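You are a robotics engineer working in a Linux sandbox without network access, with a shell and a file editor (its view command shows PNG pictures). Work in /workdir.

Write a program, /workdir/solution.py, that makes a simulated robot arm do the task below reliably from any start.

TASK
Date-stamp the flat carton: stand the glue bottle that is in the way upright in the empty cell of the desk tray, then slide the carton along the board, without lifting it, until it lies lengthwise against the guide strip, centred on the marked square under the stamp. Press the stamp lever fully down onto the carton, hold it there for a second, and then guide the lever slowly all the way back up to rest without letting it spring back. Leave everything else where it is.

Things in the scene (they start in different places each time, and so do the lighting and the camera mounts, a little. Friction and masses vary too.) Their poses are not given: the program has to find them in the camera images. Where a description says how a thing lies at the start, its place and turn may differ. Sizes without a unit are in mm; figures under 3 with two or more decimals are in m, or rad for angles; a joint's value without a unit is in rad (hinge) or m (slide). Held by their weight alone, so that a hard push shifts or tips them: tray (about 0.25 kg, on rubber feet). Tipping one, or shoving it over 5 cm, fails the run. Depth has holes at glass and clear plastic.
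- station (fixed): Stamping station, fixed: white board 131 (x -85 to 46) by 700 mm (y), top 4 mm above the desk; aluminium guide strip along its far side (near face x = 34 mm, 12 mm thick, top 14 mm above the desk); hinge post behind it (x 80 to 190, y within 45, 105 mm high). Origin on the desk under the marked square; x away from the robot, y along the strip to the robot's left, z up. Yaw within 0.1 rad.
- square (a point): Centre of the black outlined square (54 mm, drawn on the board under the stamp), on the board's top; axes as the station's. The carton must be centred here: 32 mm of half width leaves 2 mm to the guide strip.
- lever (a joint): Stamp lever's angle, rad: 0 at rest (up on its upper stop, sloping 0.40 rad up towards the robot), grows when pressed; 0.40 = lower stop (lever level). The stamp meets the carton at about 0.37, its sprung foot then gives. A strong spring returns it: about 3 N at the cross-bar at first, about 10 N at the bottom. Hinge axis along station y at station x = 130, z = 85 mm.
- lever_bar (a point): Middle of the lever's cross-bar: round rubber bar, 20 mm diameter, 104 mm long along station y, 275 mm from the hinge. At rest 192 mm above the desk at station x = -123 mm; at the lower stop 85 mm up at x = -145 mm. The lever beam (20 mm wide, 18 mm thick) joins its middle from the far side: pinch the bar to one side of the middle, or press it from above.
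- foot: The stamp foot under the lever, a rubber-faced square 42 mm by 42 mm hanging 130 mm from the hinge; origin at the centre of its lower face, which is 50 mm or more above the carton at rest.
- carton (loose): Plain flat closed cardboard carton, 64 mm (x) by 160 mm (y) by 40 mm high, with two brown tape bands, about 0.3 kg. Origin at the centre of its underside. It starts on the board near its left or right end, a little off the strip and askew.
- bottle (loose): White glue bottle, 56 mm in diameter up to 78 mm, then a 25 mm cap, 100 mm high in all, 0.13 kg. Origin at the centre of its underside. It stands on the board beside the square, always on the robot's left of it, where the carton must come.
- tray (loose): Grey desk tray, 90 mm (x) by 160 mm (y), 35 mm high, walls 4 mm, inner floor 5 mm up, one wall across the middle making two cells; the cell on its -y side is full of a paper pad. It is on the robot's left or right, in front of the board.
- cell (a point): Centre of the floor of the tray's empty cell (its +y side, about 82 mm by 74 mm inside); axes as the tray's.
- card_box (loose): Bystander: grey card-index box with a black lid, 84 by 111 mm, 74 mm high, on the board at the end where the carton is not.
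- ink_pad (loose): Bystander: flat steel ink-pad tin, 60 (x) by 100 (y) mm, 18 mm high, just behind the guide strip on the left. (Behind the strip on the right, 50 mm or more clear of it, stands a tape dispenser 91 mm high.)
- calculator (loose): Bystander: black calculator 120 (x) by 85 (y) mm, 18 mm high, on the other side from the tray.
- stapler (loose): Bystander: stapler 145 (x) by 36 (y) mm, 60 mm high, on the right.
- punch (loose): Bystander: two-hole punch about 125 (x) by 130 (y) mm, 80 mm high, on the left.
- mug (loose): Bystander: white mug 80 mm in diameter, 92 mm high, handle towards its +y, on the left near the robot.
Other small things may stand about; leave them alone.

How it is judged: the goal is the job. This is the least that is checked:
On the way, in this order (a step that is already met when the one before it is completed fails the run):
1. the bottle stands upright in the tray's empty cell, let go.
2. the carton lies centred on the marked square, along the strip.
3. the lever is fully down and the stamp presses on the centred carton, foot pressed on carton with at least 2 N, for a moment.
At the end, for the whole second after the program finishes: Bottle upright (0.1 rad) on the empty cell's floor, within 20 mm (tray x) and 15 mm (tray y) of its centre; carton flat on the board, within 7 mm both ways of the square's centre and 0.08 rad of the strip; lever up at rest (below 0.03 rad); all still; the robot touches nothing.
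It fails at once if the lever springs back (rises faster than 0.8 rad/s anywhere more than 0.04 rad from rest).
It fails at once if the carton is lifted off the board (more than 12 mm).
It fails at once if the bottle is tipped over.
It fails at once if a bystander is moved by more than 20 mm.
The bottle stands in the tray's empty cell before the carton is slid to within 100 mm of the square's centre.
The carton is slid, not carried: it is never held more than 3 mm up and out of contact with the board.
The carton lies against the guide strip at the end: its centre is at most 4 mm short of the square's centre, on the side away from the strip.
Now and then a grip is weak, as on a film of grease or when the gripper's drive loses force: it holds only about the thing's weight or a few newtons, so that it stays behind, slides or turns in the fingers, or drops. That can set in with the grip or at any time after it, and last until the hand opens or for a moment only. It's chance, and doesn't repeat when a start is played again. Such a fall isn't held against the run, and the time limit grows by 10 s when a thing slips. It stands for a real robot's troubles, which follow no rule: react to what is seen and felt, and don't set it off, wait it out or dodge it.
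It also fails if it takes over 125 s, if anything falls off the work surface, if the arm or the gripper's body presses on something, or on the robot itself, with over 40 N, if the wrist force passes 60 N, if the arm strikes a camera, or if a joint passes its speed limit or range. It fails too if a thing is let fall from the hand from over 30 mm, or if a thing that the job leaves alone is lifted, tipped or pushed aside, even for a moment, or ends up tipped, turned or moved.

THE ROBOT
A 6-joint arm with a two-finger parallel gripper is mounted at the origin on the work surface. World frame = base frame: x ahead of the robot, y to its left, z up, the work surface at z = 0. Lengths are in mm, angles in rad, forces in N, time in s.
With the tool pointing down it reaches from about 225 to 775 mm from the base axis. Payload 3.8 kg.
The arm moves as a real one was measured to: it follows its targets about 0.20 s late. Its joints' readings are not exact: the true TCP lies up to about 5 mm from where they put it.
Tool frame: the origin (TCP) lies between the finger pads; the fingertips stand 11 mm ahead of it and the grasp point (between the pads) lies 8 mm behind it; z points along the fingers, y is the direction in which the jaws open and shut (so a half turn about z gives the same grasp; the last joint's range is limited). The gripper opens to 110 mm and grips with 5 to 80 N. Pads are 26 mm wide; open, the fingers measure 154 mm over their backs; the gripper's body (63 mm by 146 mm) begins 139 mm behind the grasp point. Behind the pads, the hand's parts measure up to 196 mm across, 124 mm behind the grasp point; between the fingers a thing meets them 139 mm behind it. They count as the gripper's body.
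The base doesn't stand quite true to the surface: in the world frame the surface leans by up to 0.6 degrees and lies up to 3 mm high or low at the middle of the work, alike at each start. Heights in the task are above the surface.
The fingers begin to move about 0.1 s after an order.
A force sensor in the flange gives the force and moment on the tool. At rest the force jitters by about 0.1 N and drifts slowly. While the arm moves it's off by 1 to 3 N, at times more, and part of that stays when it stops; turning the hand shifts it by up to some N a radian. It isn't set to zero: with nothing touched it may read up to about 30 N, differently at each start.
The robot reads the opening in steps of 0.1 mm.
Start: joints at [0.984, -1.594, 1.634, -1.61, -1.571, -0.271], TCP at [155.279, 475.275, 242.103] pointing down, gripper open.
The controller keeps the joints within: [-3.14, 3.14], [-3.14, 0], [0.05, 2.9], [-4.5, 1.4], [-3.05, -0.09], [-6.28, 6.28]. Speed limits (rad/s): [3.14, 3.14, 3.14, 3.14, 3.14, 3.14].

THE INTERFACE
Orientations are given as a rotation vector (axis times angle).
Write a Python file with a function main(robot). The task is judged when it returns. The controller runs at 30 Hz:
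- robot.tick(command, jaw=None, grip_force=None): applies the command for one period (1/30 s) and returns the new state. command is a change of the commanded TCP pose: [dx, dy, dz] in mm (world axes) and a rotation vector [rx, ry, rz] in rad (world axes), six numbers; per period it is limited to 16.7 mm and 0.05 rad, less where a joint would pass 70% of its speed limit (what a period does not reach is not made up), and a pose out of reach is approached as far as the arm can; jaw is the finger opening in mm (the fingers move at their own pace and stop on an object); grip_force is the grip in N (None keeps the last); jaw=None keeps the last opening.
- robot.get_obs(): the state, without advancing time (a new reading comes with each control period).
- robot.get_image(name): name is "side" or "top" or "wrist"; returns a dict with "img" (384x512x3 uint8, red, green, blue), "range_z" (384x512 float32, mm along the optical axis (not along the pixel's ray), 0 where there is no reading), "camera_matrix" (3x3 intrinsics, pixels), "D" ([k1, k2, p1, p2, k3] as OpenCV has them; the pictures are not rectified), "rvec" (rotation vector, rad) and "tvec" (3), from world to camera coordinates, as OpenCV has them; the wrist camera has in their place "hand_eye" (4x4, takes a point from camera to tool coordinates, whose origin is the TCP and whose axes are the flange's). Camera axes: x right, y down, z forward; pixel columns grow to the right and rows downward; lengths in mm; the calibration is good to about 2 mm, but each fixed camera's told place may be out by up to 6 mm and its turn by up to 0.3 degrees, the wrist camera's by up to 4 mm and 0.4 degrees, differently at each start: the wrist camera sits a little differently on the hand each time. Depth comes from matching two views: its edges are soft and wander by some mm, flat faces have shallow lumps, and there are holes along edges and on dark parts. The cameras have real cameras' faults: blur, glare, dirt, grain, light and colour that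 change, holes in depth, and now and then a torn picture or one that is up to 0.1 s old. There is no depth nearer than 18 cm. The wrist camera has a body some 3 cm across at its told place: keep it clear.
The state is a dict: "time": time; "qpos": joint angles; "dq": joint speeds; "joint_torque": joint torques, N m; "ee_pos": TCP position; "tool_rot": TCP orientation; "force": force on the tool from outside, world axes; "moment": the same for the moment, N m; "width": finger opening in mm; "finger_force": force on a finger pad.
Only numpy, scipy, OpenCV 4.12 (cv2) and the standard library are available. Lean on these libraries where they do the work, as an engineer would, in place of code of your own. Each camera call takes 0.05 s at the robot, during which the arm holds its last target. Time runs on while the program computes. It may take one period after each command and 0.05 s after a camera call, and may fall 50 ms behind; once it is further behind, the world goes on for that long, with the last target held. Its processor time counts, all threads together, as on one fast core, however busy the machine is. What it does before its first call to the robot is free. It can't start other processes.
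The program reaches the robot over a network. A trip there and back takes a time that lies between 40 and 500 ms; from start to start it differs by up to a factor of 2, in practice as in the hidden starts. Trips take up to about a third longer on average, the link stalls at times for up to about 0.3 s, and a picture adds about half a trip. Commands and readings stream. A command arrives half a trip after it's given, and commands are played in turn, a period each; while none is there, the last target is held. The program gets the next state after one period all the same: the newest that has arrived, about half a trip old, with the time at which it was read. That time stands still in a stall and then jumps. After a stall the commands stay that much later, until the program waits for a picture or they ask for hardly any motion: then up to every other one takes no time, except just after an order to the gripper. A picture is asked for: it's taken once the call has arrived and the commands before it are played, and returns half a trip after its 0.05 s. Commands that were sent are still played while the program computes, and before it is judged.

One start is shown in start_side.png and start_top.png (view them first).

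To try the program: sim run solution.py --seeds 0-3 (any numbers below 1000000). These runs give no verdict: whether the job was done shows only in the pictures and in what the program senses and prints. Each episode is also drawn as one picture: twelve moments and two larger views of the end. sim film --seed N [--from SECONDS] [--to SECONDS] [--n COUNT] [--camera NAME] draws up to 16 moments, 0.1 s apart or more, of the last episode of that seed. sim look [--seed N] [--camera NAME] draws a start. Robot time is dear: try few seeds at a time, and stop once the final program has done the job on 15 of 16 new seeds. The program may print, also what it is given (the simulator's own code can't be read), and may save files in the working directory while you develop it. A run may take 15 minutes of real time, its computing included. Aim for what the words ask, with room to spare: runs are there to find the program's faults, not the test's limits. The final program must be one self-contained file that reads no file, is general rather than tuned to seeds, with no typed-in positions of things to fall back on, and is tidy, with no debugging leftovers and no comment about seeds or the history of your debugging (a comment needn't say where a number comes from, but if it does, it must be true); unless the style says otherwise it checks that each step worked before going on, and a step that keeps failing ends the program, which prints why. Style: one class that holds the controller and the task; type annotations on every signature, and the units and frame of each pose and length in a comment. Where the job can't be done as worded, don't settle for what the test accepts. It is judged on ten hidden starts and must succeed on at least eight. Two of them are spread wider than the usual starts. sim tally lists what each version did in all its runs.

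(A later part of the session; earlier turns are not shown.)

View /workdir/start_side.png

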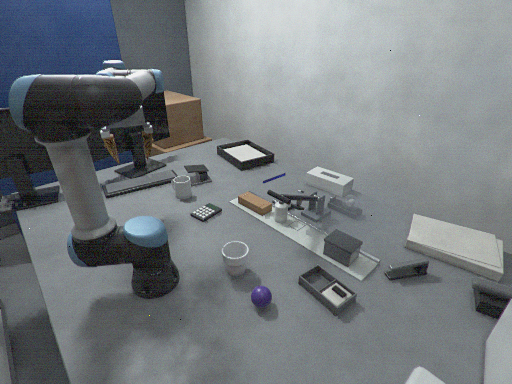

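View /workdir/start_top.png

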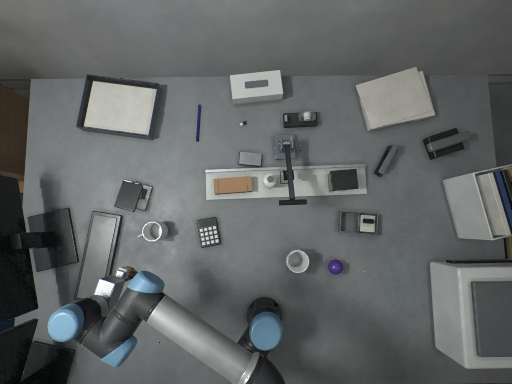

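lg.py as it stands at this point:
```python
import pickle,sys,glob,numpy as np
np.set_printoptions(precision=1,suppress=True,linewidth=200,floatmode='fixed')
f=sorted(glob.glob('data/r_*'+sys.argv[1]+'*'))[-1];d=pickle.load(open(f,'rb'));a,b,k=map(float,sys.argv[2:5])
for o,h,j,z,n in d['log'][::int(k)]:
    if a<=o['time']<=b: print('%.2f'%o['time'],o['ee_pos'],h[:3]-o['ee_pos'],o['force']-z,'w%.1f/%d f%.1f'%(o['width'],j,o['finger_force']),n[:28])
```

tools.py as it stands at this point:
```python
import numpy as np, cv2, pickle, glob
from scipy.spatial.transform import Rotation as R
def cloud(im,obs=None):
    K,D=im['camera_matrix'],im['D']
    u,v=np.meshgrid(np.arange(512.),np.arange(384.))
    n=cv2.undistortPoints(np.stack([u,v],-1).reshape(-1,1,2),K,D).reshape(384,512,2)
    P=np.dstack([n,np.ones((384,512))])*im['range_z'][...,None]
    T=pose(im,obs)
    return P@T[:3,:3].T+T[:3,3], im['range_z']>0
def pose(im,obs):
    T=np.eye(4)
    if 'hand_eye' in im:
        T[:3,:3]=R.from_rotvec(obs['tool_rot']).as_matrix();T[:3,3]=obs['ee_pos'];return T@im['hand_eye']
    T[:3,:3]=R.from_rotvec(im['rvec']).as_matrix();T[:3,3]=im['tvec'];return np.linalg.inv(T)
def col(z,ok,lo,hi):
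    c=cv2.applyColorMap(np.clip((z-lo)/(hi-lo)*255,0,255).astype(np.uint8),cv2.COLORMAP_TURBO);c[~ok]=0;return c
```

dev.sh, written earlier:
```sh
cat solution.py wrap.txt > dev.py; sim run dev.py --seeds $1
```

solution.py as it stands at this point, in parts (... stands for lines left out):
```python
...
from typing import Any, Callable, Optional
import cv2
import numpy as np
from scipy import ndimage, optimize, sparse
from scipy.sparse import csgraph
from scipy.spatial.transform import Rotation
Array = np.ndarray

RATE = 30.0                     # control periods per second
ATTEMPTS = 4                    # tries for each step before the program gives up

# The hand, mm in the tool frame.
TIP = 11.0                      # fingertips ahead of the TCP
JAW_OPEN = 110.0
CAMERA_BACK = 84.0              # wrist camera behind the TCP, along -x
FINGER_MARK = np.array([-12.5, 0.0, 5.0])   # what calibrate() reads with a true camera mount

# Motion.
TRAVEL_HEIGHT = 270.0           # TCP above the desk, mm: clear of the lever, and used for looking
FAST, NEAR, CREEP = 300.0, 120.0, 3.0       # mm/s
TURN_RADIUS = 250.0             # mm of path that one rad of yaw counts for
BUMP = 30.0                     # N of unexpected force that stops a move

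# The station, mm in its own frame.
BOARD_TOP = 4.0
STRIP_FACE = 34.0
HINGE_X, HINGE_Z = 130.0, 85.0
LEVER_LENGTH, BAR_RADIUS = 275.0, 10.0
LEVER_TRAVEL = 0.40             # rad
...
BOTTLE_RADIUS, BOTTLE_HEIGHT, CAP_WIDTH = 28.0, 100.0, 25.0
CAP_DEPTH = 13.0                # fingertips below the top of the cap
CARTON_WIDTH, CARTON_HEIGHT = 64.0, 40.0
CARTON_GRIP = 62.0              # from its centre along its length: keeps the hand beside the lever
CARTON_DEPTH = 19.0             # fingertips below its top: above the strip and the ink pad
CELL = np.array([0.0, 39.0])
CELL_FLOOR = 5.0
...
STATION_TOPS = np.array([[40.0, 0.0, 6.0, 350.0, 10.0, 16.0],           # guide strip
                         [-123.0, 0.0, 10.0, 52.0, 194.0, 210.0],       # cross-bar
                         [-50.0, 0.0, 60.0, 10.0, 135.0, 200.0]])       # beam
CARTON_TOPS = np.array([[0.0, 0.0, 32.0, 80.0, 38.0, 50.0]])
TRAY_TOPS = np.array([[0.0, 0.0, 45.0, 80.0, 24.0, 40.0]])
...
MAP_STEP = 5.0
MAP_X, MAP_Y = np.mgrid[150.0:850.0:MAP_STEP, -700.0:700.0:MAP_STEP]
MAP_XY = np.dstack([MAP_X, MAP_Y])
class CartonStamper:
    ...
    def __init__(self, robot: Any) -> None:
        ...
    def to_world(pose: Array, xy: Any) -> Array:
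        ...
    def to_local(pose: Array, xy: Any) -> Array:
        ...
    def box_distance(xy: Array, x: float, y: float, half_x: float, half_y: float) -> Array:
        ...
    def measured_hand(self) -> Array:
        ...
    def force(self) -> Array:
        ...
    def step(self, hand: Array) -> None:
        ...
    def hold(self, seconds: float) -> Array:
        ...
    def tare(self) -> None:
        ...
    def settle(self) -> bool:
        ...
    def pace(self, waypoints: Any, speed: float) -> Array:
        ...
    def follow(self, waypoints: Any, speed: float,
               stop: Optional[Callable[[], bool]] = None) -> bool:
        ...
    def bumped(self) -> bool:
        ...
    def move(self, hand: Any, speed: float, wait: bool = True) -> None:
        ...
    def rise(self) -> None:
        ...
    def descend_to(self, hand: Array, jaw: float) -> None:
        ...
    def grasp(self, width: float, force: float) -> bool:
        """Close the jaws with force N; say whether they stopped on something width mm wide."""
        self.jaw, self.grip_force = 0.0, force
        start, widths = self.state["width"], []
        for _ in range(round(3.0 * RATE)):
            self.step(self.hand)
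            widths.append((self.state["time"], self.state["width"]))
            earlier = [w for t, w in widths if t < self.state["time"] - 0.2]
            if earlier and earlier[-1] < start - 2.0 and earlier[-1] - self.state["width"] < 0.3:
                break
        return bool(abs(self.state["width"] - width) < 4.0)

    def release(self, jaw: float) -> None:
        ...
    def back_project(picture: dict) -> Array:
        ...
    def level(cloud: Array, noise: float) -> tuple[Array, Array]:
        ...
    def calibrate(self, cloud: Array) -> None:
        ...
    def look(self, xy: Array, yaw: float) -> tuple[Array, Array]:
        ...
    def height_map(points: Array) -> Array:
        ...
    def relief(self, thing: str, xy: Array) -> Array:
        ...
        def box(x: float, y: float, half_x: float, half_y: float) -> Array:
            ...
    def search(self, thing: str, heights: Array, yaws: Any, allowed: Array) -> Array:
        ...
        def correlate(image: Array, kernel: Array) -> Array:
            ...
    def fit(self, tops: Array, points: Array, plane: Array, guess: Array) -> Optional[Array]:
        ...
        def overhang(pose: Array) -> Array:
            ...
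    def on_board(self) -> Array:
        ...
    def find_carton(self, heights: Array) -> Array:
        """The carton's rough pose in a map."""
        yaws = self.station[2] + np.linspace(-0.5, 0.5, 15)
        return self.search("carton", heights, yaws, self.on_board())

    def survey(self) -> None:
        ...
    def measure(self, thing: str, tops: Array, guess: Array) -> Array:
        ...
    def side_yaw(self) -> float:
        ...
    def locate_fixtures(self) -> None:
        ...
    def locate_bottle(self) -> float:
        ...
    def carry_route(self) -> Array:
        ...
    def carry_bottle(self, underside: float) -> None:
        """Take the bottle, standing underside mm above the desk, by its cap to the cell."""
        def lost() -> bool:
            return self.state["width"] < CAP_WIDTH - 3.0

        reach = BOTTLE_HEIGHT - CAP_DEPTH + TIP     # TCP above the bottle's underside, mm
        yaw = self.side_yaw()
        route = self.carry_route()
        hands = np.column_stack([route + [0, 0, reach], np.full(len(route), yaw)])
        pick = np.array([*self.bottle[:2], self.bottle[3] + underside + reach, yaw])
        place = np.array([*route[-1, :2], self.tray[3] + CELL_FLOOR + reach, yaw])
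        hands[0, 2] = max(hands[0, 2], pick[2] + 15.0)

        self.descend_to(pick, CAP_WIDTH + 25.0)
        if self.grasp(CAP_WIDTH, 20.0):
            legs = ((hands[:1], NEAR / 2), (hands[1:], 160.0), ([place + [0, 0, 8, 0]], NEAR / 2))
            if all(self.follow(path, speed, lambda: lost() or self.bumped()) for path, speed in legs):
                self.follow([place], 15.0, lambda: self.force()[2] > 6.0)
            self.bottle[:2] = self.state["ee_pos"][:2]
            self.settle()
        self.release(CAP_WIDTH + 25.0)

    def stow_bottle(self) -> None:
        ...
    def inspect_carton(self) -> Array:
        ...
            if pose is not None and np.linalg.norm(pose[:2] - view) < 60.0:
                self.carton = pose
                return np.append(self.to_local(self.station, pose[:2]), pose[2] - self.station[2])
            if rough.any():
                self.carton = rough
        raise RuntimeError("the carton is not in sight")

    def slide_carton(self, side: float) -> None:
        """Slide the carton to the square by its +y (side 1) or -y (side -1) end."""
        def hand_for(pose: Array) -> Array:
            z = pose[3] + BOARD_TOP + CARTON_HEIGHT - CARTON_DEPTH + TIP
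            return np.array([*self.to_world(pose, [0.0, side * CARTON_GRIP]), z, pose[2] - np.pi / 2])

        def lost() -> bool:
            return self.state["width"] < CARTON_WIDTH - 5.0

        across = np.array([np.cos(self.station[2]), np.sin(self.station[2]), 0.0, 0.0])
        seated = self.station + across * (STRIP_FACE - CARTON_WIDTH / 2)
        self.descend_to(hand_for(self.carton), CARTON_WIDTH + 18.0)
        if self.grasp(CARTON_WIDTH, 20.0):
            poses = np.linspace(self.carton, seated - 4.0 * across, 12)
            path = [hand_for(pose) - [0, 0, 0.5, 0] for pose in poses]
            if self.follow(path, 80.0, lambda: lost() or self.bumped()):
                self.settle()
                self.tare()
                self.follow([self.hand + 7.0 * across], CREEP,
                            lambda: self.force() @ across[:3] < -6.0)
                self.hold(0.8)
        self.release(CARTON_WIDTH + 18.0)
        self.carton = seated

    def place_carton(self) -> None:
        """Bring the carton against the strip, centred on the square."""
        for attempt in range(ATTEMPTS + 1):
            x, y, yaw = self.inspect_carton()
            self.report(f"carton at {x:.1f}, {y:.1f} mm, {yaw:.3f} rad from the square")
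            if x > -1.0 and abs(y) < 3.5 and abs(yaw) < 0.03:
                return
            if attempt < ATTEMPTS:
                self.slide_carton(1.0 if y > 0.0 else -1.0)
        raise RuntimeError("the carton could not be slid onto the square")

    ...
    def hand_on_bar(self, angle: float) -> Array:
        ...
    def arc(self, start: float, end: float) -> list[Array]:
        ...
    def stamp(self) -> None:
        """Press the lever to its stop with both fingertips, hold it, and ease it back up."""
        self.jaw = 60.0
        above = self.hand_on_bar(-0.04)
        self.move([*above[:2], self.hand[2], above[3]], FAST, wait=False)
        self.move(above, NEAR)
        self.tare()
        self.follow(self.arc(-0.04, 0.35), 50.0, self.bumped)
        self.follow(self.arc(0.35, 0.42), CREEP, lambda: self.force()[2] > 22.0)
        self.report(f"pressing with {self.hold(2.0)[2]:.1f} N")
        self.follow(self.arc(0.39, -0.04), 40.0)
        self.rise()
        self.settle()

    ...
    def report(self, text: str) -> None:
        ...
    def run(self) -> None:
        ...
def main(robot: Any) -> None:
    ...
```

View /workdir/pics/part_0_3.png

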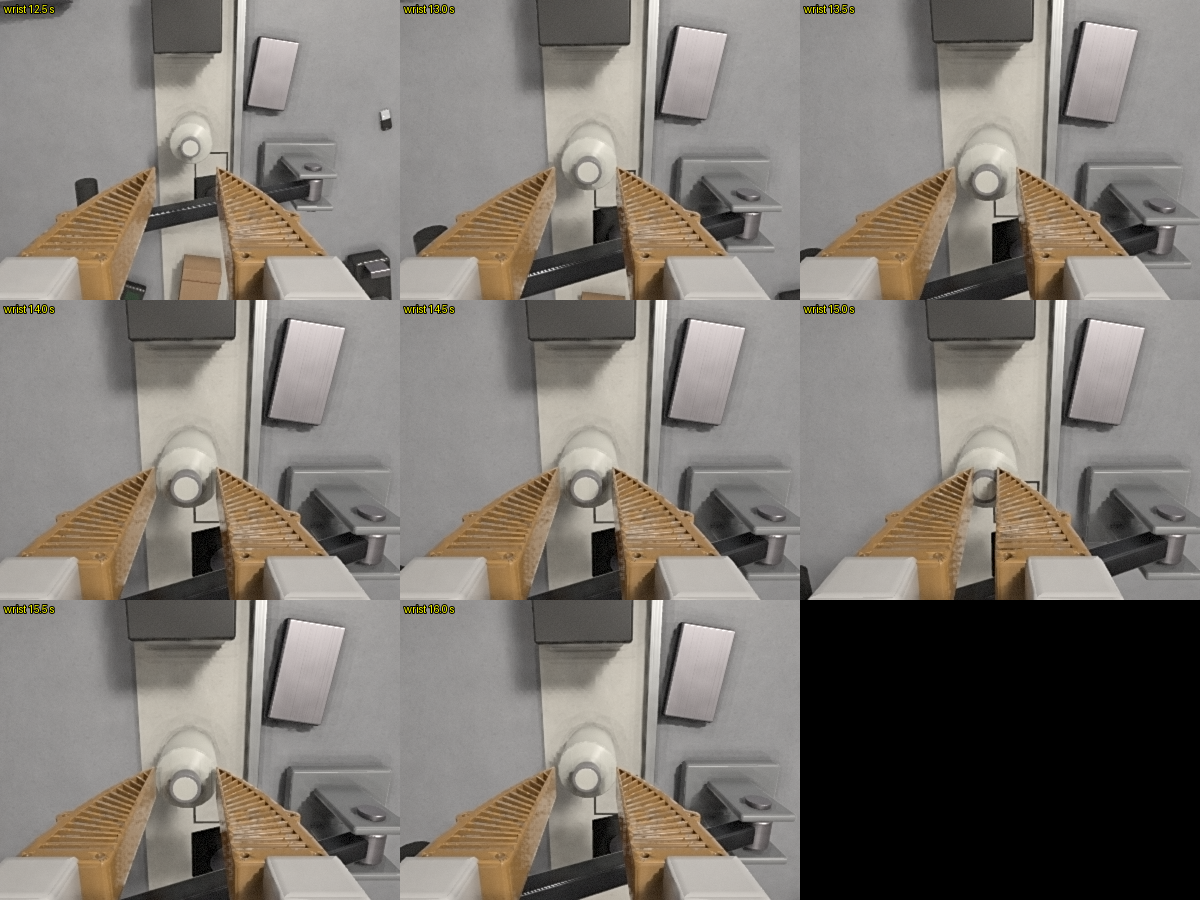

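```bash
cd /workdir; python3 - <<'E'
s=open('solution.py').read()
s=s.replace("return bool(abs(self.state[\"width\"] - width) < 4.0)","return bool(width - FINGER_FLEX < self.state[\"width\"] < width + 5.0)")
s=s.replace("JAW_OPEN = 110.0\n","JAW_OPEN = 110.0\nFINGER_FLEX = 11.0              # most that the opening reads too small when the fingers bend\n")
s=s.replace("< CAP_WIDTH - 3.0","< CAP_WIDTH - FINGER_FLEX").replace("< CARTON_WIDTH - 5.0","< CARTON_WIDTH - FINGER_FLEX")
s=s.replace("self.grasp(CAP_WIDTH, 20.0)","self.grasp(CAP_WIDTH, 15.0)")
open('solution.py','w').write(s)
E
bash dev.sh 3
```

```text
seed 3: ran (47.76 s, 1.63 s of it while the program computed)
  peaks (forces smoothed over 0.04 s; joint_speed as a share of its limit): {'wrist_N': 25.37, 'joint_speed': 0.29}
  printed:
     11.0 s  bottle [ 192.1 -319.7] mm from the cell, 3.9 mm up
     23.9 s  bottle [-0.8  0.9] mm from the cell, 4.0 mm up
     27.6 s  carton at -27.3, -241.9 mm, -0.131 rad from the square
     46.2 s  stopped: the carton is not in sight
    data/r_14315_558_1.pkl station [ 5.5896e+02  1.5200e+00  2.0000e-02 -2.6200e+00] tray [ 3.0748e+02  3.1914e+02  1.1000e-01 -8.9000e-01] mount [ 1.7  0.7 -2. ]
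seed 3 drawn, picture: /workdir/pics/film_6_3.png
1 run
```

```bash
cd /workdir; python3 lg.py 558 14 23 5; python3 lg.py 558 30 41 4; cat > ims.py <<'E'
from tools import *
import sys
d=pickle.load(open(sorted(glob.glob('data/r_*'+sys.argv[1]+'*'))[-1],'rb'));t=[]
for n,im,o in d['ims']:
    if n=='wrist':
        P,ok=cloud(im,o);t.append(np.vstack([im['img'][...,::-1],col(P[...,2],ok,-10,110)]))
t=t[int(sys.argv[2]):][:8]
while len(t)%4:t.append(t[0]*0)
cv2.imwrite('pics/t.png',np.vstack([np.hstack(t[i:i+4]) for i in range(0,len(t),4)]))
E
python3 ims.py 558 0
```

View /workdir/pics/t.png

```text
14.12 [528.3  60.4  99.7] [-0.0  0.0 -0.1] [0.4 0.1 0.6] w50.0/50 f0.0 hold<tare<descend_to<carry_b
14.28 [528.3  60.5  99.6] [-0.0  0.0 -0.0] [-0.0  0.0 -0.1] w50.0/0 f0.0 grasp<carry_bottle<stow_bott
14.45 [528.3  60.4  99.6] [-0.0  0.0 -0.0] [-0.1  0.0 -0.1] w50.0/0 f0.0 grasp<carry_bottle<stow_bott
14.62 [528.5  60.4  99.8] [-0.2  0.0 -0.2] [-0.5  0.2  2.4] w19.5/0 f19.6 grasp<carry_bottle<stow_bott
14.78 [528.5  60.4  99.8] [-0.2  0.0 -0.2] [-0.0  0.1  1.9] w19.5/0 f19.6 grasp<carry_bottle<stow_bott
14.93 [528.4  60.5  99.8] [-0.2  0.0  2.4] [-0.1  0.1  2.0] w19.5/0 f19.6 follow<<genexpr><carry_bottl
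15.12 [528.4  60.4  99.8] [-0.2  0.0 11.4] [-0.1  0.0  1.9] w19.5/0 f19.6 follow<<genexpr><carry_bottl
15.28 [528.2  60.5 100.1] [ 0.1 -0.0 19.3] [-0.3 -0.1 -2.4] w19.4/0 f19.1 follow<<genexpr><carry_bottl
15.44 [528.1  60.5 104.4] [ 0.4  1.2 16.5] [-0.1 -1.0 -2.9] w19.5/0 f19.1 follow<<genexpr><carry_bottl
15.62 [528.2  60.5 113.0] [ 1.7 15.0  8.5] [ 0.5  0.3 -1.9] w19.5/0 f19.1 follow<<genexpr><carry_bottl
15.78 [528.3  60.6 118.6] [-3.1 39.8  3.4] [ 0.8 -0.4 -2.3] w19.4/0 f19.1 follow<<genexpr><carry_bottl
15.95 [529.1  65.7 120.6] [-27.3  44.2   1.6] [ 0.5 -1.5 -1.9] w19.4/0 f19.2 follow<<genexpr><carry_bottl
16.11 [529.0  81.5 121.4] [-53.3  32.1   0.3] [ 0.3 -0.8 -3.2] w19.4/0 f19.1 follow<<genexpr><carry_bottl
16.28 [517.8 101.2 121.8] [-64.4  25.9  -1.2] [ 1.6 -0.1 -1.3] w19.5/0 f19.1 follow<<genexpr><carry_bottl
16.43 [498.0 108.5 122.1] [-63.3  37.1  -2.0] [-0.2 -0.2 -1.7] w19.5/0 f19.1 follow<<genexpr><carry_bottl
16.62 [471.5 117.3 121.5] [-50.3  50.7  -2.0] [ 0.0 -0.5 -1.4] w19.4/0 f19.2 follow<<genexpr><carry_bottl
16.78 [450.4 132.0 120.7] [-30.4  62.3  -1.2] [ 0.6 -0.6 -2.4] w19.4/0 f19.1 follow<<genexpr><carry_bottl
16.96 [431.8 151.8 119.9] [-11.8  68.8  -0.4] [-0.1 -0.0 -1.3] w19.4/0 f19.1 follow<<genexpr><carry_bottl
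17.12 [423.2 174.0 119.5] [-3.2 73.0 -1.2] [ 0.3 -0.6 -1.9] w19.4/0 f19.1 follow<<genexpr><carry_bottl
17.28 [420.9 199.5 119.5] [-0.9 73.8 -1.7] [ 0.5 -1.2 -3.4] w19.4/0 f19.1 follow<<genexpr><carry_bottl
17.44 [420.5 224.3 119.1] [-0.5 75.4 -0.6] [-0.2 -0.6 -2.5] w19.4/0 f19.1 follow<<genexpr><carry_bottl
17.61 [420.3 250.6 118.2] [-0.7 75.5  0.6] [-0.4 -0.2 -1.8] w19.4/0 f19.1 follow<<genexpr><carry_bottl
17.78 [420.3 278.3 118.1] [-8.6 68.1 12.9] [ 0.5  0.1 -2.4] w19.4/0 f19.1 follow<<genexpr><carry_bottl
17.93 [420.3 302.0 118.5] [-24.9  55.9  29.3] [ 0.3 -0.3 -2.3] w19.4/0 f19.1 follow<<genexpr><carry_bottl
18.12 [417.4 329.4 122.0] [-46.9  30.6  29.9] [ 0.5 -0.6 -2.7] w19.5/0 f19.1 follow<<genexpr><carry_bottl
18.28 [407.3 347.6 134.9] [-63.2  12.4  17.1] [ 1.6  0.3 -2.3] w19.5/0 f19.1 follow<<genexpr><carry_bottl
18.45 [389.2 357.0 147.3] [-70.8   3.0   4.8] [ 0.9  0.7 -1.6] w19.5/0 f19.1 follow<<genexpr><carry_bottl
18.61 [366.1 359.5 150.9] [-61.5  -1.4   1.2] [ 1.5  0.5 -2.0] w19.5/0 f19.1 follow<<genexpr><carry_bottl
18.78 [338.8 360.1 151.9] [-35.5  -2.2  -1.3] [ 0.1 -0.2 -2.5] w19.5/0 f19.1 follow<<genexpr><carry_bottl
18.93 [318.6 359.5 152.1] [-15.2  -1.6 -10.0] [-0.2 -0.5 -1.8] w19.5/0 f19.1 follow<<genexpr><carry_bottl
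19.12 [306.4 358.3 151.8] [ -3.1  -0.4 -19.7] [-0.2 -0.1 -1.8] w19.4/0 f19.1 follow<<genexpr><carry_bottl
19.28 [304.0 358.0 147.9] [ -0.6  -0.1 -25.8] [-0.0 -0.7 -1.1] w19.4/0 f19.1 follow<<genexpr><carry_bottl
19.45 [303.4 357.9 139.6] [ -0.1   0.0 -26.8] [-0.1 -0.2 -1.7] w19.4/0 f19.1 follow<<genexpr><carry_bottl
19.61 [303.4 357.9 130.5] [ -0.1   0.0 -20.4] [ 0.0 -0.1 -1.6] w19.4/0 f19.1 follow<carry_bottle<stow_bot
19.78 [303.3 357.9 120.1] [  0.0   0.1 -11.7] [ 0.6 -1.3 -1.8] w19.4/0 f19.1 follow<carry_bottle<stow_bot
19.93 [303.3 357.8 113.6] [ 0.1  0.1 -7.7] [ 0.0 -0.1 -1.6] w19.4/0 f19.1 follow<carry_bottle<stow_bot
20.12 [303.3 357.8 110.0] [ 0.0  0.1 -6.6] [-0.1 -0.4 -2.1] w19.4/0 f19.1 follow<carry_bottle<stow_bot
20.27 [303.3 357.9 107.8] [ 0.1  0.1 -5.7] [-0.3 -0.2 -1.7] w19.4/0 f19.1 follow<carry_bottle<stow_bot
20.45 [303.3 357.8 105.2] [ 0.1  0.1 -3.1] [-0.4 -0.4 -2.1] w19.4/0 f19.1 settle<carry_bottle<stow_bot
20.62 [303.2 357.8 103.1] [ 0.1  0.1 -0.9] [ 0.3 -0.2 -2.1] w19.4/0 f19.1 settle<carry_bottle<stow_bot
20.78 [303.3 357.8 102.2] [ 0.1  0.1 -0.1] [-0.1 -0.5 -1.8] w19.4/50 f19.1 release<carry_bottle<stow_bo
20.94 [303.3 357.9 102.0] [0.1 0.1 0.1] [ 0.0 -0.1 -1.9] w19.4/50 f19.1 release<carry_bottle<stow_bo
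21.11 [303.3 357.9 102.0] [0.1 0.1 0.1] [-0.2 -0.3  0.2] w21.0/50 f2.5 release<carry_bottle<stow_bo
21.28 [303.4 357.9 102.1] [-0.1  0.0  0.4] [-0.0 -0.4 -0.1] w48.8/50 f0.0 follow<rise<release<carry_bo
21.45 [303.4 357.9 102.1] [-0.0  0.0 14.6] [-0.0 -0.3 -0.0] w50.0/50 f0.0 follow<rise<release<carry_bo
21.62 [303.4 357.9 102.2] [-0.0 -0.0 49.0] [-0.1 -0.5 -0.5] w50.0/50 f0.0 follow<rise<release<carry_bo
21.78 [303.2 357.8 106.6] [ 0.1  0.1 92.7] [ 0.3 -0.0 -1.5] w50.0/50 f0.0 follow<rise<release<carry_bo
21.94 [303.4 357.9 124.6] [ -0.1   0.0 116.9] [-0.4  0.1 -1.4] w50.0/50 f0.0 follow<rise<release<carry_bo
22.12 [304.0 358.3 163.2] [ -0.7  -0.4 100.6] [ 0.2 -1.7 -1.7] w50.0/50 f0.0 follow<rise<release<carry_bo
22.28 [304.4 358.6 208.0] [-1.0 -2.1 59.4] [-0.4  0.4  0.5] w50.0/110 f0.0 follow<move<look<locate_bott
22.45 [304.2 358.4 243.6] [ -0.4 -17.8  23.8] [-0.5 -0.5  1.0] w50.0/110 f0.0 follow<move<look<locate_bott
22.62 [303.8 357.9 261.5] [  0.6 -46.7   5.9] [ 0.3 -0.1  0.2] w53.0/110 f0.0 follow<move<look<locate_bott
22.78 [303.6 351.7 266.1] [  1.1 -56.4   1.2] [ 0.6  1.2 -0.5] w103.7/110 f0.0 follow<move<look<locate_bott
22.93 [304.1 334.4 267.2] [  0.6 -40.6   0.2] [0.7 0.1 0.2] w109.7/110 f0.0 settle<move<look<locate_bott
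30.10 [ 530.7 -302.7   59.2] [ -0.1   0.0 -26.1] [ 0.2 -0.2  1.0] w82.0/82 f0.0 follow<move<descend_to<slide
30.24 [ 530.7 -302.7   51.4] [ -0.1   0.1 -19.8] [ 0.1 -0.2  1.2] w82.0/82 f0.0 settle<move<descend_to<slide
30.37 [ 530.7 -302.7   44.2] [ -0.1   0.0 -12.6] [ 0.3 -0.3  0.8] w82.0/82 f0.0 settle<move<descend_to<slide
30.51 [ 530.6 -302.7   36.9] [-0.0  0.0 -5.3] [-0.2 -0.1 -0.3] w82.0/82 f0.0 settle<move<descend_to<slide
30.63 [ 530.6 -302.6   33.4] [ 0.0 -0.0 -1.7] [ 0.2 -0.1  0.6] w82.0/82 f0.0 settle<move<descend_to<slide
30.77 [ 530.6 -302.6   32.0] [ 0.0  0.0 -0.4] [0.2 0.1 1.0] w82.0/82 f0.0 hold<tare<descend_to<slide_c
30.91 [ 530.6 -302.6   31.7] [-0.0 -0.0 -0.1] [-0.3 -0.2  0.1] w82.0/0 f0.0 grasp<slide_carton<place_car
31.04 [ 530.7 -302.7   31.7] [-0.0  0.0 -0.0] [-0.0 -0.1  0.2] w82.0/0 f0.0 grasp<slide_carton<place_car
31.18 [ 530.6 -302.6   31.6] [-0.0 -0.0  0.0] [-0.2  0.0  0.1] w82.0/0 f0.0 grasp<slide_carton<place_car
31.31 [ 530.7 -302.6   31.6] [-0.0 -0.0 -0.0] [-0.0  0.1  0.1] w67.8/0 f0.0 grasp<slide_carton<place_car
31.44 [ 530.7 -302.7   31.7] [-0.0  0.0 -0.0] [-0.1 -0.1  0.2] w62.3/0 f20.0 grasp<slide_carton<place_car
31.57 [ 530.7 -302.6   31.6] [-0.0  0.0 -0.2] [-0.0 -0.0  0.2] w62.3/0 f20.0 follow<slide_carton<place_ca
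31.71 [ 530.6 -302.7   31.6] [ 0.5  4.6 -0.4] [-0.2 -0.1  0.2] w62.3/0 f20.0 follow<slide_carton<place_ca
31.84 [ 530.7 -302.6   31.7] [ 1.6 14.6 -0.4] [0.0 0.1 0.2] w62.3/0 f20.0 follow<slide_carton<place_ca
31.98 [ 530.7 -302.5   31.5] [ 2.8 25.0 -0.2] [-0.5 -0.7  1.9] w62.3/0 f20.0 follow<slide_carton<place_ca
32.11 [ 531.1 -299.9   31.5] [ 3.6 32.9 -0.1] [ 0.0 -3.1  2.7] w62.3/0 f20.0 follow<slide_carton<place_ca
32.24 [ 532.0 -292.5   31.6] [ 3.9 36.0 -0.1] [-0.1 -2.8  1.6] w62.3/0 f20.0 follow<slide_carton<place_ca
32.38 [ 533.1 -282.9   31.6] [ 4.0 36.8 -0.0] [-1.0 -3.0  2.4] w62.3/0 f20.0 follow<slide_carton<place_ca
32.51 [ 534.3 -272.7   31.7] [ 4.0 37.1 -0.0] [-0.7 -3.0  2.0] w62.3/0 f20.0 follow<slide_carton<place_ca
32.64 [ 535.6 -262.3   31.8] [ 4.0 37.2 -0.1] [ 0.3 -2.4  2.7] w62.3/0 f20.0 follow<slide_carton<place_ca
32.77 [ 536.8 -251.8   31.9] [ 4.0 37.2 -0.1] [ 0.0 -2.3  2.9] w62.3/0 f20.0 follow<slide_carton<place_ca
32.90 [ 537.9 -241.9   31.9] [ 4.0 37.8 -0.1] [ 0.2 -2.8  2.5] w62.3/0 f20.0 follow<slide_carton<place_ca
33.04 [ 539.2 -230.8   32.0] [ 3.9 37.2 -0.1] [ 0.1 -2.6  2.4] w62.3/0 f20.0 follow<slide_carton<place_ca
33.15 [ 540.2 -222.3   32.1] [ 4.1 39.2 -0.1] [-0.6 -2.7  2.4] w62.3/0 f20.0 follow<slide_carton<place_ca
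33.31 [ 541.6 -209.8   32.2] [ 3.9 37.2 -0.1] [-0.4 -3.1  3.4] w62.3/0 f20.0 follow<slide_carton<place_ca
33.45 [ 542.9 -198.8   32.3] [ 3.8 36.6 -0.2] [ 0.0 -3.2  3.2] w62.3/0 f20.0 follow<slide_carton<place_ca
33.57 [ 544.0 -189.6   32.4] [ 4.0 37.9 -0.1] [ 0.3 -3.3  4.1] w62.3/0 f20.0 follow<slide_carton<place_ca
33.71 [ 545.3 -178.4   32.4] [ 3.9 37.2 -0.1] [ 0.0 -1.6  3.2] w62.3/0 f20.0 follow<slide_carton<place_ca
33.84 [ 546.4 -168.0   32.5] [ 3.9 37.3 -0.1] [-0.2 -1.6  3.5] w62.3/0 f20.0 follow<slide_carton<place_ca
33.97 [ 547.6 -158.1   32.6] [ 4.0 37.9 -0.1] [-0.0 -2.4  3.5] w62.3/0 f20.0 follow<slide_carton<place_ca
34.11 [ 548.9 -147.0   32.7] [ 3.9 37.2 -0.1] [ 0.3 -2.9  3.7] w62.3/0 f20.0 follow<slide_carton<place_ca
34.24 [ 550.1 -136.4   32.8] [ 3.9 37.2 -0.2] [-0.3 -2.5  2.9] w62.3/0 f20.0 follow<slide_carton<place_ca
34.36 [ 551.2 -127.3   32.8] [ 4.0 38.6 -0.2] [-0.0 -2.7  3.6] w62.3/0 f20.0 follow<slide_carton<place_ca
34.49 [ 552.4 -116.8   32.9] [ 4.0 38.5 -0.2] [-0.2 -2.7  2.8] w62.3/0 f20.0 follow<slide_carton<place_ca
34.63 [ 553.7 -105.7   33.0] [ 3.9 37.9 -0.1] [-0.2 -2.5  3.3] w62.3/0 f20.0 follow<slide_carton<place_ca
34.77 [554.9 -94.4  33.0] [ 3.4 33.1 -0.1] [-0.1 -2.7  3.3] w62.3/0 f20.0 follow<slide_carton<place_ca
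34.90 [556.0 -84.7  33.1] [ 2.4 24.2 -0.2] [ 0.5 -2.5  4.0] w62.3/0 f20.0 settle<slide_carton<place_ca
35.04 [557.3 -73.7  33.2] [ 1.1 13.2 -0.3] [-0.7 -1.8  2.7] w62.3/0 f20.0 settle<slide_carton<place_ca
35.17 [558.1 -66.1  33.2] [ 0.3  5.6 -0.4] [-0.6 -2.6  3.3] w62.3/0 f20.0 settle<slide_carton<place_ca
35.30 [558.5 -62.4  33.2] [-0.1  1.9 -0.4] [-0.6 -2.3  3.8] w62.3/0 f20.0 settle<slide_carton<place_ca
35.44 [558.7 -61.3  33.3] [-0.2  0.8 -0.4] [-0.7 -2.4  3.6] w62.3/0 f20.0 hold<tare<slide_carton<place
35.58 [558.7 -61.0  33.3] [-0.3  0.5 -0.4] [ 0.1 -0.0 -0.0] w62.3/0 f20.0 follow<slide_carton<place_ca
35.70 [558.7 -61.0  33.3] [-0.1  0.5 -0.4] [ 0.1 -0.2  0.0] w62.3/0 f20.0 follow<slide_carton<place_ca
35.85 [558.7 -60.9  33.3] [ 0.4  0.5 -0.4] [ 0.1 -0.1  0.0] w62.3/0 f20.0 follow<slide_carton<place_ca
35.98 [558.7 -60.9  33.3] [ 0.7  0.5 -0.4] [ 0.2 -0.1  0.3] w62.3/0 f20.0 follow<slide_carton<place_ca
36.11 [558.8 -61.0  33.3] [ 1.0  0.5 -0.4] [-0.8  0.1  0.8] w62.3/0 f20.0 follow<slide_carton<place_ca
36.24 [559.0 -60.8  33.2] [ 1.2  0.4 -0.3] [-1.6  0.9  1.2] w62.3/0 f20.0 follow<slide_carton<place_ca
36.38 [559.4 -60.7  33.2] [ 1.2  0.3 -0.3] [-1.9  1.5  1.5] w62.3/0 f20.0 follow<slide_carton<place_ca
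36.50 [559.8 -60.6  33.2] [ 1.3  0.2 -0.4] [-2.1  1.8  1.8] w62.3/0 f20.0 follow<slide_carton<place_ca
36.64 [560.3 -60.7  33.3] [ 1.2  0.2 -0.4] [-2.1  2.0  1.9] w62.3/0 f20.0 follow<slide_carton<place_ca
36.77 [560.6 -60.6  33.2] [ 1.3  0.2 -0.4] [-1.8  2.1  1.7] w62.3/0 f20.0 follow<slide_carton<place_ca
36.91 [561.0 -60.6  33.2] [ 1.2  0.2 -0.4] [-2.0  2.2  1.6] w62.3/0 f20.0 follow<slide_carton<place_ca
37.03 [561.4 -60.6  33.2] [ 1.3  0.2 -0.4] [-1.8  2.2  1.7] w62.3/0 f20.0 follow<slide_carton<place_ca
37.17 [561.8 -60.6  33.3] [ 1.2  0.2 -0.4] [-1.7  2.4  1.7] w62.3/0 f20.0 follow<slide_carton<place_ca
37.30 [562.2 -60.6  33.2] [ 1.3  0.2 -0.4] [-2.3  2.4  2.2] w62.3/0 f20.0 follow<slide_carton<place_ca
37.44 [562.5 -60.6  33.2] [ 1.3  0.2 -0.4] [-3.3  2.0  2.9] w62.3/0 f20.0 follow<slide_carton<place_ca
37.58 [562.7 -60.6  33.2] [ 1.5  0.2 -0.3] [-5.9  2.2  4.7] w62.3/0 f20.0 follow<slide_carton<place_ca
37.71 [562.8 -60.6  33.2] [ 1.5  0.2 -0.3] [-9.4  2.3  7.0] w62.3/0 f20.0 hold<slide_carton<place_cart
37.84 [562.9 -60.6  33.1] [ 1.4  0.2 -0.2] [-12.9   2.3   9.5] w62.5/0 f20.0 hold<slide_carton<place_cart
37.98 [563.0 -60.6  33.1] [ 1.3  0.2 -0.2] [-16.2   2.8  11.5] w62.5/0 f20.0 hold<slide_carton<place_cart
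38.11 [563.1 -60.6  33.1] [ 1.2  0.2 -0.2] [-17.7   2.5  12.8] w62.5/0 f20.0 hold<slide_carton<place_cart
38.24 [563.1 -60.6  33.1] [ 1.2  0.2 -0.2] [-18.2   2.4  13.0] w62.5/0 f20.0 hold<slide_carton<place_cart
38.37 [563.1 -60.6  33.1] [ 1.2  0.3 -0.2] [-18.3   2.4  13.2] w62.5/0 f20.0 hold<slide_carton<place_cart
38.51 [563.1 -60.6  33.1] [ 1.3  0.2 -0.2] [-18.2   2.4  13.2] w62.5/82 f20.0 release<slide_carton<place_c
38.64 [563.1 -60.6  33.1] [ 1.2  0.2 -0.2] [-18.2   2.5  13.4] w62.5/82 f20.0 release<slide_carton<place_c
38.77 [563.1 -60.6  33.1] [ 1.2  0.2 -0.2] [-18.1   2.5  13.2] w62.5/82 f20.0 release<slide_carton<place_c
38.91 [564.4 -60.4  33.0] [-0.0  0.0 -0.1] [ 0.1  2.3 -4.1] w79.8/82 f0.0 release<slide_carton<place_c
39.03 [564.4 -60.4  32.9] [-0.0  0.0  6.5] [ 0.3  2.6 -4.1] w81.8/82 f0.0 follow<rise<release<slide_ca
39.17 [564.4 -60.4  32.9] [-0.0  0.0 26.1] [ 0.4  2.3 -4.0] w82.0/82 f0.0 follow<rise<release<slide_ca
39.31 [564.3 -60.3  33.0] [ 0.1 -0.0 58.5] [ 0.3  2.2 -4.4] w82.0/82 f0.0 follow<rise<release<slide_ca
39.44 [564.2 -60.3  37.3] [ 0.1 -0.1 93.3] [ 0.8  2.0 -5.4] w82.0/82 f0.0 follow<rise<release<slide_ca
39.58 [564.3 -60.3  51.4] [  0.1  -0.0 118.3] [ 0.5  2.6 -5.4] w82.0/82 f0.0 follow<rise<release<slide_ca
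39.71 [564.7 -60.5  77.4] [ -0.3   0.1 131.3] [-0.6  2.1 -5.6] w82.0/82 f0.0 follow<rise<release<slide_ca
39.83 [565.2 -60.7 109.9] [ -0.8   0.3 131.5] [-0.3  2.2 -5.7] w82.0/82 f0.0 follow<rise<release<slide_ca
39.98 [565.5 -60.8 150.1] [ -1.2   0.4 110.7] [ 1.2  1.9 -4.1] w82.0/82 f0.0 follow<rise<release<slide_ca
40.11 [565.7 -60.8 188.8] [-1.3  0.5 78.6] [ 1.1  2.3 -4.5] w82.0/82 f0.0 follow<rise<release<slide_ca
40.24 [565.6 -60.8 223.5] [-1.6  0.0 43.8] [ 0.2  3.6 -4.2] w82.0/110 f0.0 follow<move<look<inspect_car
40.38 [565.2 -60.7 248.5] [-2.2 -1.2 18.9] [ 0.2  2.3 -3.8] w82.0/110 f0.0 follow<move<look<inspect_car
40.51 [564.8 -60.6 261.5] [-2.3 -1.8  5.9] [ 0.5  2.2 -3.3] w85.1/110 f0.0 follow<move<look<inspect_car
40.63 [564.3 -60.6 265.6] [-1.8 -1.8  1.8] [ 0.3  2.6 -4.2] w107.6/110 f0.0 settle<move<look<inspect_car
40.76 [563.6 -61.3 266.8] [-1.1 -1.1  0.6] [-0.1  2.6 -4.2] w109.8/110 f0.0 settle<move<look<inspect_car
```

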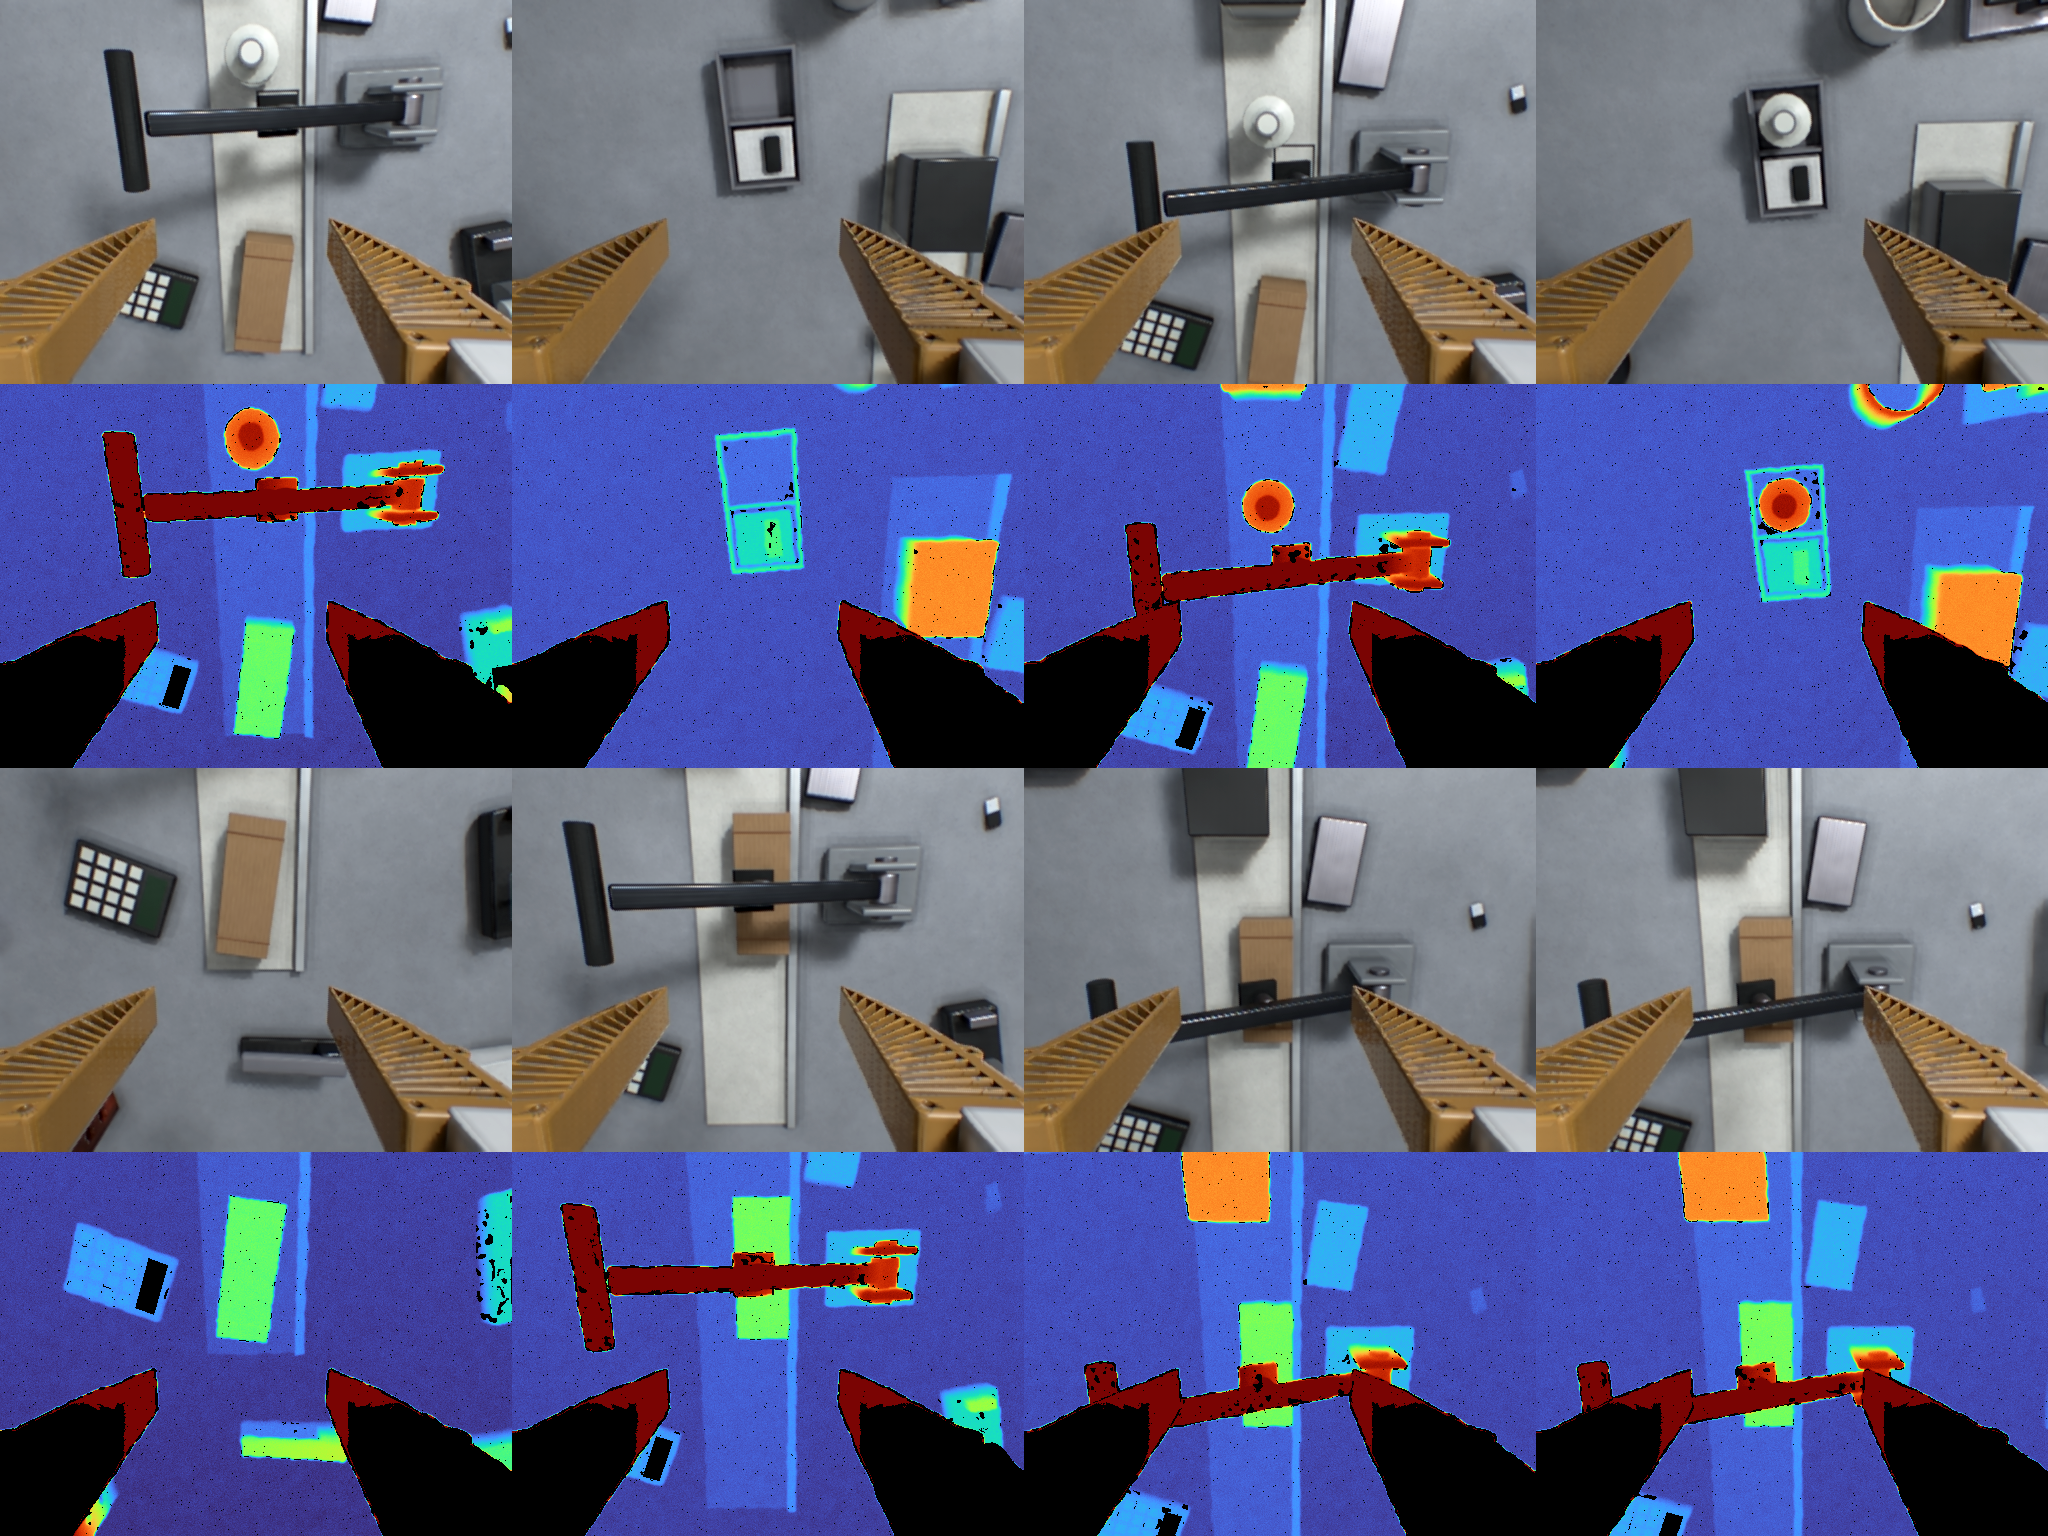

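```bash
cd /workdir; python3 - <<'E'
s=open('solution.py').read()
s=s.replace('''        """The carton's rough pose in a map."""
        yaws = self.station[2] + np.linspace(-0.5, 0.5, 15)
        return self.search("carton", heights, yaws, self.on_board())
''','''        """The carton's rough pose in a map; the lever may hide its middle."""
        under_lever = abs(self.to_local(self.station, MAP_XY)[..., 1]) < 30.0
        yaws = self.station[2] + np.linspace(-0.5, 0.5, 15)
        return self.search("carton", np.where(under_lever, np.nan, heights), yaws, self.on_board())
''')
a=s.index("        def lost() -> bool:\n            return self.state[\"width\"] < CARTON_WIDTH");b=s.index("    def place_carton")
s=s[:a]+'''        across = np.array([np.cos(self.station[2]), np.sin(self.station[2]), 0.0, 0.0])
        seated = self.station + across * (STRIP_FACE - CARTON_WIDTH / 2)
        self.descend_to(hand_for(self.carton), CARTON_WIDTH + 18.0)
        if self.grasp(CARTON_WIDTH, 20.0):
            poses = np.linspace(self.carton, seated - 2.5 * across, 12)
            if self.drag([hand_for(pose) for pose in poses]):
                self.settle()
                self.tare()
                self.follow([self.hand + 6.0 * across], CREEP,
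                            lambda: self.force() @ across[:3] < -5.0)
                self.hold(0.3)
            self.carton = seated
        self.release(CARTON_WIDTH + 18.0)

'''+s[b:]
s=s.replace('''    def slide_carton(''','''    def drag(self, waypoints: list[Array]) -> bool:
        """Move the held carton through hands, bearing lightly on the board; False if it is lost."""
        sink = 0.4                                  # mm below the planned height
        for hand in self.pace(waypoints, 80.0):
            sink = np.clip(sink + 0.06 * (3.0 - self.force()[2]) / RATE, -3.0, 3.0)
            self.step(hand - [0.0, 0.0, sink, 0.0])
            if self.bumped() or self.state["width"] < CARTON_WIDTH - FINGER_FLEX:
                return False
        return True

    def slide_carton(''')
s=s.replace("300.0, 120.0, 3.0 ","300.0, 120.0, 2.0 ")
s=s.replace("self.tray[3] + CELL_FLOOR + reach, yaw","self.tray[3] + CELL_FLOOR + reach - 1.0, yaw")
s=s.replace("self.follow(self.arc(0.35, 0.42), CREEP,","self.follow(self.arc(0.35, 0.42), 4.0,")
open('solution.py','w').write(s)
E
bash dev.sh 5
```

```text
seed 5: ran (75.01 s, 0.9 s of it while the program computed)
  peaks (forces smoothed over 0.04 s; joint_speed as a share of its limit): {'wrist_N': 17.15, 'joint_speed': 0.33}
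  printed:
     10.1 s  bottle [ 264.7 -128.4] mm from the cell, 3.8 mm up
     18.7 s  bottle [ 261.3 -128.2] mm from the cell, 3.9 mm up
     27.3 s  bottle [ 260.9 -127.8] mm from the cell, 3.8 mm up
     39.8 s  bottle [ 0.1 -0.1] mm from the cell, 4.1 mm up
     42.2 s  carton at -32.8, 226.1 mm, -0.175 rad from the square
     56.0 s  carton at 1.3, -0.1 mm, 0.002 rad from the square
     68.8 s  pressing with 15.2 N
     73.4 s  done
    data/r_14487_588_136.pkl station [ 5.8881e+02  1.3644e+02 -3.0000e-02 -1.6400e+00] tray [ 3.2587e+02  3.0370e+02  5.0000e-02 -9.8000e-01] mount [-1.4 -0.2  0.3]
seed 5 drawn, picture: /workdir/pics/film_7_5.png
1 run
```

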